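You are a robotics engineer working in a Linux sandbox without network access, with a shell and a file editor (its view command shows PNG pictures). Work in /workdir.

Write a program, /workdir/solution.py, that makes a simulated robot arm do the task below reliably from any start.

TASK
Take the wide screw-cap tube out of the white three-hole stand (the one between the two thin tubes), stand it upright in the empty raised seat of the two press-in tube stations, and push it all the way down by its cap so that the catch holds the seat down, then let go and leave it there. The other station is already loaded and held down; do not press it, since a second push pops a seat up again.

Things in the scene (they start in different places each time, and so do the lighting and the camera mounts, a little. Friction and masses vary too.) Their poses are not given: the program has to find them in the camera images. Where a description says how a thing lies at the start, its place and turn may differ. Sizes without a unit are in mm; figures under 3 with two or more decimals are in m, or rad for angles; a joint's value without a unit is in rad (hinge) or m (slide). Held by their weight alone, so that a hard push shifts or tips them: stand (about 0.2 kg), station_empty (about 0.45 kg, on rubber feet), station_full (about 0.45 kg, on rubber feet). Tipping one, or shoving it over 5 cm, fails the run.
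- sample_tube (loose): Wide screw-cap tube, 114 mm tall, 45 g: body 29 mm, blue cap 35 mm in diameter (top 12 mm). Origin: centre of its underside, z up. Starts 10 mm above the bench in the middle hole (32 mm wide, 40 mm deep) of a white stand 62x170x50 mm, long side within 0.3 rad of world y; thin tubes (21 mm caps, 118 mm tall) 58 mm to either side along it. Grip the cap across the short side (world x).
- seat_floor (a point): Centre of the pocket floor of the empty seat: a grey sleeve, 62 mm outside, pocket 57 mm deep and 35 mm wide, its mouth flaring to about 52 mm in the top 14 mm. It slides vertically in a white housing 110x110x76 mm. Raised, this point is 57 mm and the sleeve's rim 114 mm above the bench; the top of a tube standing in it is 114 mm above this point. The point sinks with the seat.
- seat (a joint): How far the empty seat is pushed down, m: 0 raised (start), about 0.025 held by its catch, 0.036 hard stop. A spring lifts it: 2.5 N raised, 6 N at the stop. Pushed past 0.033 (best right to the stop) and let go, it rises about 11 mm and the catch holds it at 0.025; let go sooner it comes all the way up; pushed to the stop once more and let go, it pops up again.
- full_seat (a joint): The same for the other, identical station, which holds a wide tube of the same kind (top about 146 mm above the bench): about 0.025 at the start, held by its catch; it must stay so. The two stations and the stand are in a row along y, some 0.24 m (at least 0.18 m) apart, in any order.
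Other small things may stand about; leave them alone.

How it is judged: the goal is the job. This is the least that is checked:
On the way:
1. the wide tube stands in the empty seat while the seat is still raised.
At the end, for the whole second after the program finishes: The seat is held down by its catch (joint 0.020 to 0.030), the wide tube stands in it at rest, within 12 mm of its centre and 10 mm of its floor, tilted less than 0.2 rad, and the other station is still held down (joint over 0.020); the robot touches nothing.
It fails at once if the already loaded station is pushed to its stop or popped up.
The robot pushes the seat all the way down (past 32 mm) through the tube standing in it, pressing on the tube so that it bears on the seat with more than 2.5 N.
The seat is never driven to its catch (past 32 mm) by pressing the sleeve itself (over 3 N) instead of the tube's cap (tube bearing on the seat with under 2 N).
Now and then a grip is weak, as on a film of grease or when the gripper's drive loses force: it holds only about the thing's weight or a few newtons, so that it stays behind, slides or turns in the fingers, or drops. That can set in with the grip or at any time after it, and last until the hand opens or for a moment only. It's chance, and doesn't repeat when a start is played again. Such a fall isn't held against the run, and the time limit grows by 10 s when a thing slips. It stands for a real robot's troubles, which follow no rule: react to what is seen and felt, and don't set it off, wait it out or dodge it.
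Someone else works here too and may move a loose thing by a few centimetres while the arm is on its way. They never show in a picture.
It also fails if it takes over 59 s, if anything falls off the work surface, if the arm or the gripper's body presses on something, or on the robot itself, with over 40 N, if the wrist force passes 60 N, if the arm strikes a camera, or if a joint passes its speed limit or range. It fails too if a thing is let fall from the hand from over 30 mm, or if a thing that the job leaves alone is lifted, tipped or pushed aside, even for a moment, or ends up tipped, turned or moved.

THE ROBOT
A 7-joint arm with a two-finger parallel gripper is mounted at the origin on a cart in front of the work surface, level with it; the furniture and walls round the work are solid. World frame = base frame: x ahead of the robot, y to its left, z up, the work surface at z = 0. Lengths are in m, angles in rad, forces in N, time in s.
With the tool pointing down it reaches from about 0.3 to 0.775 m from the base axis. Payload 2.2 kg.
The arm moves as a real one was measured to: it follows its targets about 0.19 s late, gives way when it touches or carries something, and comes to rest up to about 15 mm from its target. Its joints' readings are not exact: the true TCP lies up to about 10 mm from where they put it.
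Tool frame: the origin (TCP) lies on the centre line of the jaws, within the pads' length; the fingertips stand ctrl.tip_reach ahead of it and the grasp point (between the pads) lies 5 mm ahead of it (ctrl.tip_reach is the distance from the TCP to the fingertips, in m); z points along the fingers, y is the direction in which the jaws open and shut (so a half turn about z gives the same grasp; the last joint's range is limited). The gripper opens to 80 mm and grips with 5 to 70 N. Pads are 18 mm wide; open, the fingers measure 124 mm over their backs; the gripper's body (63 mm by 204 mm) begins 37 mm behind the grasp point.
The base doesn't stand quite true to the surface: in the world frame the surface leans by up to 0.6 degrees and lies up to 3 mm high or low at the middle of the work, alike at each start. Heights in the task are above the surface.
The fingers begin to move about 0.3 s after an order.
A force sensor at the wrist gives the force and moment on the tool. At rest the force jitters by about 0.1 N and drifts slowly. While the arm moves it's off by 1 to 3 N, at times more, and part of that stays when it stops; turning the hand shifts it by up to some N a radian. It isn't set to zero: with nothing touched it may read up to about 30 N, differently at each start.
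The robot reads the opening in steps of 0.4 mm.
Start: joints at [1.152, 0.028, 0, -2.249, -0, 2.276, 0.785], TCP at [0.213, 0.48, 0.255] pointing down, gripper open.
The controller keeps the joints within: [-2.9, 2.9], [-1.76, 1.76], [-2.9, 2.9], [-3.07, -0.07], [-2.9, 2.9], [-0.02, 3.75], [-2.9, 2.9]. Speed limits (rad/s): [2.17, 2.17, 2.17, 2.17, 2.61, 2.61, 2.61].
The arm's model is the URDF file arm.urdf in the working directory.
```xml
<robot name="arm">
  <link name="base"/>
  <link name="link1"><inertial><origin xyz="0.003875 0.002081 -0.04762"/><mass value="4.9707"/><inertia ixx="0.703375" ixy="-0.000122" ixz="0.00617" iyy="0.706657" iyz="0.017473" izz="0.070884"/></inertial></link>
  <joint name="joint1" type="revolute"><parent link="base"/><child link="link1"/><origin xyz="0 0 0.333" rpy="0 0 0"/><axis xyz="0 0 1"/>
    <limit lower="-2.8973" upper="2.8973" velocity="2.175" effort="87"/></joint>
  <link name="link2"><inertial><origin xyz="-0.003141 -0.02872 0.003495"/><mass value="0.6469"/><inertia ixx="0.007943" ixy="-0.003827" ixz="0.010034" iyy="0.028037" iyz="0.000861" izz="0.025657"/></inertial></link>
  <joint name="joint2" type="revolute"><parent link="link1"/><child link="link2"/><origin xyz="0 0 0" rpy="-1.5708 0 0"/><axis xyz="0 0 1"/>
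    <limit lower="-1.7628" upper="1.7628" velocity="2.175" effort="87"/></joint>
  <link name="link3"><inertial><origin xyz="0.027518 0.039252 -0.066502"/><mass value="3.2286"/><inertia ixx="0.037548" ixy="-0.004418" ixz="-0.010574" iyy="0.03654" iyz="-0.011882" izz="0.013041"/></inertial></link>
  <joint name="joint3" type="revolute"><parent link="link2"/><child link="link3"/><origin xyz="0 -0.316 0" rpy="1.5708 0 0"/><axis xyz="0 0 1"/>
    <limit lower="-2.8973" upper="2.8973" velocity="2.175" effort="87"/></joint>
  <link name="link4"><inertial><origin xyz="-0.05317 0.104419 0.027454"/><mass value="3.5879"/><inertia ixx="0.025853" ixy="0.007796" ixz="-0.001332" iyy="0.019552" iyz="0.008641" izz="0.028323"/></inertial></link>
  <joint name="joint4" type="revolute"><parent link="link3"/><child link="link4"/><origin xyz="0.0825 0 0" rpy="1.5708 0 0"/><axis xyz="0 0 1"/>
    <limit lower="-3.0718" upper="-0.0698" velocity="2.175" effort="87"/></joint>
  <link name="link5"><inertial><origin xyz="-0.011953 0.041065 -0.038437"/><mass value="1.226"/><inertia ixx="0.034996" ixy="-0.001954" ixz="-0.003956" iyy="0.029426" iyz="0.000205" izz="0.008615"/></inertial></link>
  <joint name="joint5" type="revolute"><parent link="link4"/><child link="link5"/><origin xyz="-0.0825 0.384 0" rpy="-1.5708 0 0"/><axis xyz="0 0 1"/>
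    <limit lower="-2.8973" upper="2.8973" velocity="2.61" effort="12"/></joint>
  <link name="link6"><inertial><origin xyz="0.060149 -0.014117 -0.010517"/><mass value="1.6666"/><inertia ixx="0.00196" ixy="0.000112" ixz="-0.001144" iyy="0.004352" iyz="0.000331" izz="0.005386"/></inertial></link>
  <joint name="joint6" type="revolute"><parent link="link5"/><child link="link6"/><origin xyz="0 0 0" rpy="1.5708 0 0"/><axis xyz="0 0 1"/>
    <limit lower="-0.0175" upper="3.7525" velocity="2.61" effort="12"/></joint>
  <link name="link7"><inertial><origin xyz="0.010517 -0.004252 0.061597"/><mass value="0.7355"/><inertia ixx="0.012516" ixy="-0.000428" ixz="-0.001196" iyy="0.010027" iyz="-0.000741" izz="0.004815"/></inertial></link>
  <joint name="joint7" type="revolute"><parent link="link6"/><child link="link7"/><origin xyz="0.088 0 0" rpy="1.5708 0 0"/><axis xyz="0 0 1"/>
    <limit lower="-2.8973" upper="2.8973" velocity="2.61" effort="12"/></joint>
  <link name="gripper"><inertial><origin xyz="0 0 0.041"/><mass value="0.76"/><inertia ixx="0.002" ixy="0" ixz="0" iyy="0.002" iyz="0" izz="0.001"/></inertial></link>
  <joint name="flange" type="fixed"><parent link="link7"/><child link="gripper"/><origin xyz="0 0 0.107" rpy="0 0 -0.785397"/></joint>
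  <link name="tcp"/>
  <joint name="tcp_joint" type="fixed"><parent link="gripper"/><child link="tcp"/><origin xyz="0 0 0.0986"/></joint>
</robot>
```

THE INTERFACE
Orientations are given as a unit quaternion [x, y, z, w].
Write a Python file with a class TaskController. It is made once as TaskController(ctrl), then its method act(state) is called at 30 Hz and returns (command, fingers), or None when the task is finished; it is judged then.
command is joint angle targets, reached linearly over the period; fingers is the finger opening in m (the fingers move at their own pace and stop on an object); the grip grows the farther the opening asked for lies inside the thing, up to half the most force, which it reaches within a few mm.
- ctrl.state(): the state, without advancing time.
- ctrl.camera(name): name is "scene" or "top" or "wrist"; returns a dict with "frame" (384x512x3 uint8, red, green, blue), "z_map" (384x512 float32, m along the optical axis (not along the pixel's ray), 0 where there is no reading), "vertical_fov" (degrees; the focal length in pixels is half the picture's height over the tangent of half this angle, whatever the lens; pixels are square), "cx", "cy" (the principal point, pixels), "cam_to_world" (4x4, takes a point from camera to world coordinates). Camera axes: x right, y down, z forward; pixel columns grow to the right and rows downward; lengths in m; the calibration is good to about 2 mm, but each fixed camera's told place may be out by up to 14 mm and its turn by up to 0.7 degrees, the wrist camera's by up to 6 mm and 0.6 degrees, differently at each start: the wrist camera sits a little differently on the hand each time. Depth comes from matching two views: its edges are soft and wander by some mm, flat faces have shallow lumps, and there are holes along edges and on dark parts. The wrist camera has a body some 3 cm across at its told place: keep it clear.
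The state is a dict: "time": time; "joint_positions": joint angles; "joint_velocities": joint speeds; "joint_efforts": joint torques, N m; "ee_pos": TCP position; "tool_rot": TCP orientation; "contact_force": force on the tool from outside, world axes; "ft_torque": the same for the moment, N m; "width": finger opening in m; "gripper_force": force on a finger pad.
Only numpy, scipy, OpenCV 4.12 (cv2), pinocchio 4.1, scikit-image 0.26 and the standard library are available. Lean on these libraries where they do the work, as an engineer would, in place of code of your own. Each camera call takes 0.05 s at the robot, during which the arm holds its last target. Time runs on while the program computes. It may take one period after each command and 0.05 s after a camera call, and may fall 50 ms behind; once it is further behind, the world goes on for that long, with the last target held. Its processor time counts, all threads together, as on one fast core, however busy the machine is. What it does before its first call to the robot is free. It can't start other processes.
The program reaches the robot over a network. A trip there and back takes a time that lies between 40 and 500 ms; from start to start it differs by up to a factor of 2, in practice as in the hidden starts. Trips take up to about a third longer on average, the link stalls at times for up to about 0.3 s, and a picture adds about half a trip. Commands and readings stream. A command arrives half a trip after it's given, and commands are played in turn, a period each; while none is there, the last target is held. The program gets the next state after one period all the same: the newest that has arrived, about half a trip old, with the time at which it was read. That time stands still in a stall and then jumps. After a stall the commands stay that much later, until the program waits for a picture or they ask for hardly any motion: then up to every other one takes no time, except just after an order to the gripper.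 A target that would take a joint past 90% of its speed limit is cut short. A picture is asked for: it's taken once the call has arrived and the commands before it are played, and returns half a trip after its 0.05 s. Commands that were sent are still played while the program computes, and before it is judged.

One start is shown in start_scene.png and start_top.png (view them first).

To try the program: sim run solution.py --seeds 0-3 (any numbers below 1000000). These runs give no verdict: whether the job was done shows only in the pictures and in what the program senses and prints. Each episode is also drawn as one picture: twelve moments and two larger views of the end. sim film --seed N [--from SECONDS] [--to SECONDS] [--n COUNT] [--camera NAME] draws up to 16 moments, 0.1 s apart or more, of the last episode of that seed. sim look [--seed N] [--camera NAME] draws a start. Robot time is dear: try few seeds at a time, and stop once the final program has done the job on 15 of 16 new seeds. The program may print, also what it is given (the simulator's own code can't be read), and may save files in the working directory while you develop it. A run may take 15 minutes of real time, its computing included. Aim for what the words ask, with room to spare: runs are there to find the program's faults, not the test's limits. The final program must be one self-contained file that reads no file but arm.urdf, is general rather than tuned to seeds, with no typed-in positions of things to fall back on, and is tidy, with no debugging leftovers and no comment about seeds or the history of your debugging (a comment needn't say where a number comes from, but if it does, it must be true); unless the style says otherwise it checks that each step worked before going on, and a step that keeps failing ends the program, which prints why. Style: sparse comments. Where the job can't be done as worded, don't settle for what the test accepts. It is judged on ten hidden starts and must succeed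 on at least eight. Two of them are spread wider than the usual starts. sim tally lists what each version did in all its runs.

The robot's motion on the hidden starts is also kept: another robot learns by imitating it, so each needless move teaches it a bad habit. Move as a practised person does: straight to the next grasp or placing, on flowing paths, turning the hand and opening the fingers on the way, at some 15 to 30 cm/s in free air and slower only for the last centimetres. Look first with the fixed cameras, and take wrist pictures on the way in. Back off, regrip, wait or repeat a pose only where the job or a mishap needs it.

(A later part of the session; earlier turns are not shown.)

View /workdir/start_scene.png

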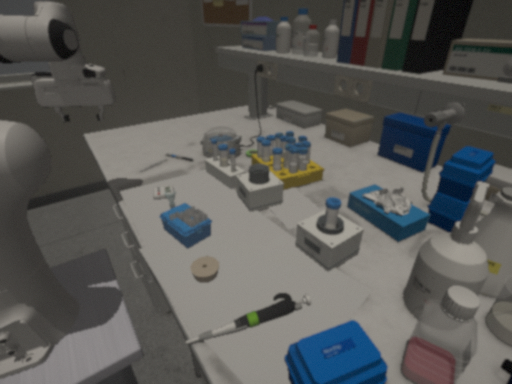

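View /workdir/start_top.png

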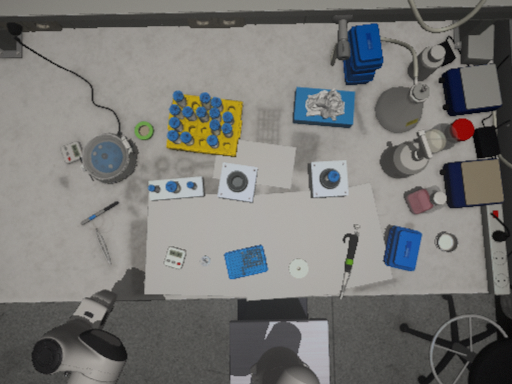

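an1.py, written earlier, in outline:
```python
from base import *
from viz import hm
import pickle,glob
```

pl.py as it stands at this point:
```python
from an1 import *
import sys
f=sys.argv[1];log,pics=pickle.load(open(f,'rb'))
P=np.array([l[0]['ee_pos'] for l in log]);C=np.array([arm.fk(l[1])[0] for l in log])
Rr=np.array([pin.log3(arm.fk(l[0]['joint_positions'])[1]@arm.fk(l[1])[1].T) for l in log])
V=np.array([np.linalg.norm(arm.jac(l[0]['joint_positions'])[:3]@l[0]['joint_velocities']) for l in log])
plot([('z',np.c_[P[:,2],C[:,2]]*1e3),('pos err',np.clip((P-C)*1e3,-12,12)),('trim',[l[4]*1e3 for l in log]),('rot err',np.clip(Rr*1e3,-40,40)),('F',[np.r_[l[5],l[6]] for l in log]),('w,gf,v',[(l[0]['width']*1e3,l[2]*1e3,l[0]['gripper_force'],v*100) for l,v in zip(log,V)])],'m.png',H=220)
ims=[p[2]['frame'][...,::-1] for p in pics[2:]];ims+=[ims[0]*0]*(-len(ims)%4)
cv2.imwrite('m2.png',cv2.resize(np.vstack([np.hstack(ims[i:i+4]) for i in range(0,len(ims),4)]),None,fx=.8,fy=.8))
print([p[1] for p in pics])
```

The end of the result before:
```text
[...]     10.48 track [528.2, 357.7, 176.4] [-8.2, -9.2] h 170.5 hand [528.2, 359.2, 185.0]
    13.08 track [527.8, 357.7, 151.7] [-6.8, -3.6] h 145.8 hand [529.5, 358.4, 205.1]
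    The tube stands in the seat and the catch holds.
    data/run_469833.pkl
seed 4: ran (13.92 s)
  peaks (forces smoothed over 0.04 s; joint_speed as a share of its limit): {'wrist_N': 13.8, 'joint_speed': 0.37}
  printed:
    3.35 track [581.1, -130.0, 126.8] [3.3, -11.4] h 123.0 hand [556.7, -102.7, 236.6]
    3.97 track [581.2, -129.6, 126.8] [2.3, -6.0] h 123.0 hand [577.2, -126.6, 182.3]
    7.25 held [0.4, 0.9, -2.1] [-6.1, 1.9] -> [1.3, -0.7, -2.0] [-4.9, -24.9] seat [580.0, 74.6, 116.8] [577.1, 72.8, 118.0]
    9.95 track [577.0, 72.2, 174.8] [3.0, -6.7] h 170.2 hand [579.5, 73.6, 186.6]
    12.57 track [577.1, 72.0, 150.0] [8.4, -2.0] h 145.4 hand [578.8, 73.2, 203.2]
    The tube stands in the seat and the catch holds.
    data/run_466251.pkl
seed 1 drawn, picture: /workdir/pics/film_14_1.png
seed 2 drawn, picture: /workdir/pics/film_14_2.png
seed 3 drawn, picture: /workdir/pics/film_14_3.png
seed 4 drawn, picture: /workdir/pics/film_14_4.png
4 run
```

```bash
cd /workdir; cat > ins.py <<'E'
from an1 import *
import sys
for f in sys.argv[1:]:
    log,pics=pickle.load(open(f,'rb'));a=pics[4][1];print(f)
    for l in log[a:a+52:2]:
        p,r=arm.fk(l[0]['joint_positions']);pc,rc=arm.fk(l[1])
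        print(round(l[0]['time'],2),'foot',(p+r[:,2]*.112)*1e3,'ref',(pc+rc[:,2]*.112)*1e3,'tcp err',(p-pc)[:2]*1e3,'F',l[5],'trim',l[4]*1e3)
E
python3 ins.py data/run_462386.pkl data/run_455479.pkl;python3 pl.py data/run_455479.pkl
```

View /workdir/m.png

```text
data/run_462386.pkl
6.02 foot [562.1 254.1 165.3] ref [567.3 298.8 146.4] tcp err [ -4.5 -44.2] F [-0.6  0.7  0. ] trim [-0.   0.2  0. ]
6.26 foot [565.8 290.9 152.6] ref [565.8 296.6 138.9] tcp err [ 0.2 -5.4] F [-0.1  1.9  0. ] trim [-0.   0.2  0. ]
6.32 foot [566.  291.5 149.9] ref [565.2 296.4 132.9] tcp err [ 0.8 -4.6] F [-0.2  1.2 -0.7] trim [-0.   0.2  0. ]
6.38 foot [566.5 291.5 148.5] ref [565.2 296.4 129.6] tcp err [ 1.4 -4.6] F [-0.1  0.   0.1] trim [-0.   0.1  0. ]
6.46 foot [568.  292.5 147.4] ref [565.2 296.4 126.2] tcp err [ 2.5 -3.9] F [-0.1  0.1  1.2] trim [-0.   0.1  0. ]
6.52 foot [568.5 293.1 145.1] ref [565.2 296.4 122.9] tcp err [ 3.  -3.4] F [-0.2 -0.1  1.4] trim [-0.   0.1  0. ]
6.59 foot [568.9 293.9 140.9] ref [565.2 296.4 119.6] tcp err [ 3.4 -2.6] F [ 0.  -0.1  1.2] trim [-0.   0.1  0. ]
6.66 foot [568.7 294.8 136.2] ref [565.2 296.4 116.2] tcp err [ 3.2 -1.7] F [0.2 0.1 1.1] trim [-0.2  0.2  0. ]
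6.72 foot [567.7 295.3 131. ] ref [565.2 296.4 112.9] tcp err [ 2.3 -1.2] F [-0.2 -0.3  1. ] trim [-0.4  0.2  0. ]
6.79 foot [566.7 295.5 126.1] ref [565.2 296.4 109.6] tcp err [ 1.4 -0.8] F [-0.1 -0.1  0.8] trim [-0.5  0.3  0. ]
6.86 foot [566.  295.6 121.6] ref [565.2 296.4 106.2] tcp err [ 0.8 -0.7] F [-0.2  0.4  0.4] trim [-0.5  0.3  0. ]
6.92 foot [565.6 295.6 118.1] ref [565.2 296.4 102.9] tcp err [ 0.4 -0.6] F [-0.3  0.3  0.6] trim [-0.5  0.3  0. ]
6.98 foot [565.4 295.6 114.4] ref [565.2 296.4  99.6] tcp err [ 0.2 -0.6] F [-0.5  0.3  0.7] trim [-0.5  0.3  0. ]
7.06 foot [565.3 295.5 110.7] ref [565.2 296.4  96.2] tcp err [ 0.1 -0.7] F [-0.2  0.   0.7] trim [-0.5  0.3  0. ]
7.12 foot [565.2 295.5 107.4] ref [565.2 296.4  92.9] tcp err [ 0.  -0.7] F [-0.2  0.2  0.9] trim [-0.5  0.4  0. ]
7.19 foot [565.2 295.5 104.3] ref [565.2 296.4  89.6] tcp err [ 0.  -0.7] F [-0.4  0.4  1.6] trim [-0.5  0.4  0. ]
7.26 foot [565.4 295.8 101.9] ref [565.2 296.4  88.8] tcp err [ 0.1 -0.5] F [-0.6  0.   2.5] trim [-0.5  0.4  0. ]
7.33 foot [565.4 295.9  99.3] ref [565.2 296.4  93.2] tcp err [ 0.1 -0.4] F [-0.3 -0.2  1.7] trim [-0.5  0.4  0. ]
7.38 foot [565.3 295.9  96.4] ref [565.2 296.4 100.8] tcp err [ 0.  -0.5] F [-0.4 -0.   1.3] trim [-0.5  0.4  0. ]
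7.46 foot [565.3 295.8  92.5] ref [565.2 296.4 108.8] tcp err [-0.  -0.5] F [-0.2  0.1  0.9] trim [-0.5  0.4  0. ]
7.53 foot [565.3 295.8  90.7] ref [565.2 296.4 116.8] tcp err [ 0.  -0.5] F [0.  0.2 0.2] trim [-0.5  0.4  0.1]
7.59 foot [565.7 296.2  91.8] ref [565.2 296.4 124.8] tcp err [ 0.3 -0.3] F [ 0.   0.2 -0.1] trim [-0.5  0.4  0.1]
7.66 foot [566.  296.7  95.8] ref [565.2 296.4 132.8] tcp err [0.5 0.2] F [-0.4 -0.2 -0.2] trim [-0.5  0.4  0.1]
7.72 foot [566.1 297.3 102.4] ref [565.2 296.4 140.8] tcp err [0.6 0.8] F [-0.2 -0.4  0.3] trim [-0.5  0.4  0.1]
7.78 foot [566.  297.9 108.3] ref [565.2 296.4 148. ] tcp err [0.6 1.4] F [ 0.1 -0.3  0.9] trim [-0.5  0.3  0.1]
7.85 foot [565.8 298.4 117.5] ref [565.2 296.4 150.9] tcp err [0.4 1.9] F [-0.3  0.5  1.1] trim [-0.5  0.2  0.1]
data/run_455479.pkl
7.24 foot [540.1 -59.5 166.4] ref [492.8 -14.7 146.8] tcp err [ 46.4 -44.8] F [ 0.7 -0.4  0.6] trim [0.1 0.1 0. ]
7.6 foot [495.5 -16.5 151.2] ref [492.5 -16.8 139.5] tcp err [1.6 0.3] F [ 0.4 -0.1  0.2] trim [0.1 0.1 0. ]
7.67 foot [494.2 -16.4 149.2] ref [491.8 -17.1 131.9] tcp err [0.1 1.1] F [ 0.1 -0.2 -0.2] trim [0.1 0.1 0. ]
7.72 foot [493.9 -16.4 148.6] ref [491.8 -17.1 128.6] tcp err [-0.2  1.2] F [-0.1  0.   0.1] trim [0.1 0.1 0. ]
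7.8 foot [494.1 -16.4 148.6] ref [491.7 -17.1 125.3] tcp err [-0.1  1.1] F [-0.1  0.1  0.3] trim [0.1 0.1 0. ]
7.87 foot [494.  -16.4 148.2] ref [491.7 -17.1 122. ] tcp err [-0.2  1.2] F [-0.3  0.   0.9] trim [0.1 0.1 0. ]
7.93 foot [493.2 -16.3 145.6] ref [491.8 -17.1 118.6] tcp err [-0.5  1.2] F [-0.6 -0.1  1.5] trim [0.  0.1 0. ]
7.98 foot [492.7 -16.  142.2] ref [491.8 -17.1 115.3] tcp err [-0.5  1.4] F [-0.3  0.   1.4] trim [0.2 0.  0. ]
8.06 foot [492.4 -15.5 136.5] ref [491.8 -17.1 112. ] tcp err [-0.3  1.7] F [-0.1  0.5  1. ] trim [ 0.2 -0.1  0. ]
8.14 foot [492.  -15.9 130.2] ref [491.8 -17.  108.6] tcp err [-0.2  1.1] F [0.1 0.3 1.1] trim [ 0.2 -0.1  0. ]
8.19 foot [491.8 -16.5 126.7] ref [491.7 -17.  105.3] tcp err [-0.2  0.5] F [0.2 0.1 0.6] trim [ 0.2 -0.1  0. ]
8.26 foot [491.6 -17.3 122.4] ref [491.8 -17.  102. ] tcp err [-0.3 -0.4] F [0.2 0.1 0.4] trim [ 0.2 -0.1  0. ]
8.33 foot [491.5 -18.  118. ] ref [491.7 -17.   98.6] tcp err [-0.3 -1.1] F [-0.1  0.2  0.4] trim [ 0.2 -0.1  0. ]
8.39 foot [491.4 -18.2 114.8] ref [491.7 -17.   95.3] tcp err [-0.3 -1.4] F [0.  0.  0.4] trim [0.2 0.  0. ]
8.47 foot [491.5 -18.3 110.6] ref [491.8 -17.   91.9] tcp err [-0.2 -1.5] F [ 0.5 -0.2  0.6] trim [0.2 0.1 0. ]
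8.53 foot [491.5 -18.3 107.7] ref [491.7 -17.   88.6] tcp err [-0.2 -1.4] F [ 0.3 -0.   0.7] trim [0.2 0.2 0. ]
8.6 foot [491.5 -18.2 104.5] ref [491.7 -17.   85.3] tcp err [-0.2 -1.4] F [0.2 0.1 0.5] trim [0.2 0.3 0. ]
8.67 foot [491.6 -18.2 101.3] ref [491.8 -17.   81.9] tcp err [-0.2 -1.4] F [0.1 0.1 1. ] trim [0.2 0.3 0. ]
8.73 foot [491.7 -18.2  98.7] ref [491.8 -17.   81.2] tcp err [-0.  -1.4] F [-0.2  0.3  2.2] trim [0.2 0.4 0. ]
8.81 foot [491.8 -18.2  96.1] ref [491.7 -17.   85.6] tcp err [ 0.  -1.4] F [-0.3  0.2  2.6] trim [0.2 0.5 0. ]
8.87 foot [491.9 -18.1  94. ] ref [491.8 -17.   93.2] tcp err [-0.  -1.3] F [-0.5  0.2  3.5] trim [0.2 0.5 0. ]
8.93 foot [492.  -18.1  91.5] ref [491.8 -17.  101.2] tcp err [ 0.  -1.3] F [-0.1  0.5  2. ] trim [0.2 0.6 0. ]
8.99 foot [492.  -18.2  87.8] ref [491.7 -17.  109.2] tcp err [-0.  -1.4] F [-0.1  0.4  0.8] trim [0.2 0.7 0. ]
9.07 foot [491.9 -18.3  84.9] ref [491.8 -17.  117.2] tcp err [-0.  -1.4] F [-0.1  0.3  0.2] trim [0.2 0.7 0. ]
9.13 foot [492.2 -18.1  85.2] ref [491.8 -17.  125.2] tcp err [ 0.1 -1.2] F [ 0.1  0.1 -0.5] trim [0.2 0.8 0. ]
9.2 foot [492.6 -17.4  88.2] ref [491.8 -17.1 133.2] tcp err [ 0.6 -0.6] F [-0.   0.1 -0.8] trim [0.2 0.8 0. ]
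[0, 0, 90, 103, 187, 243, 322, 395]
```

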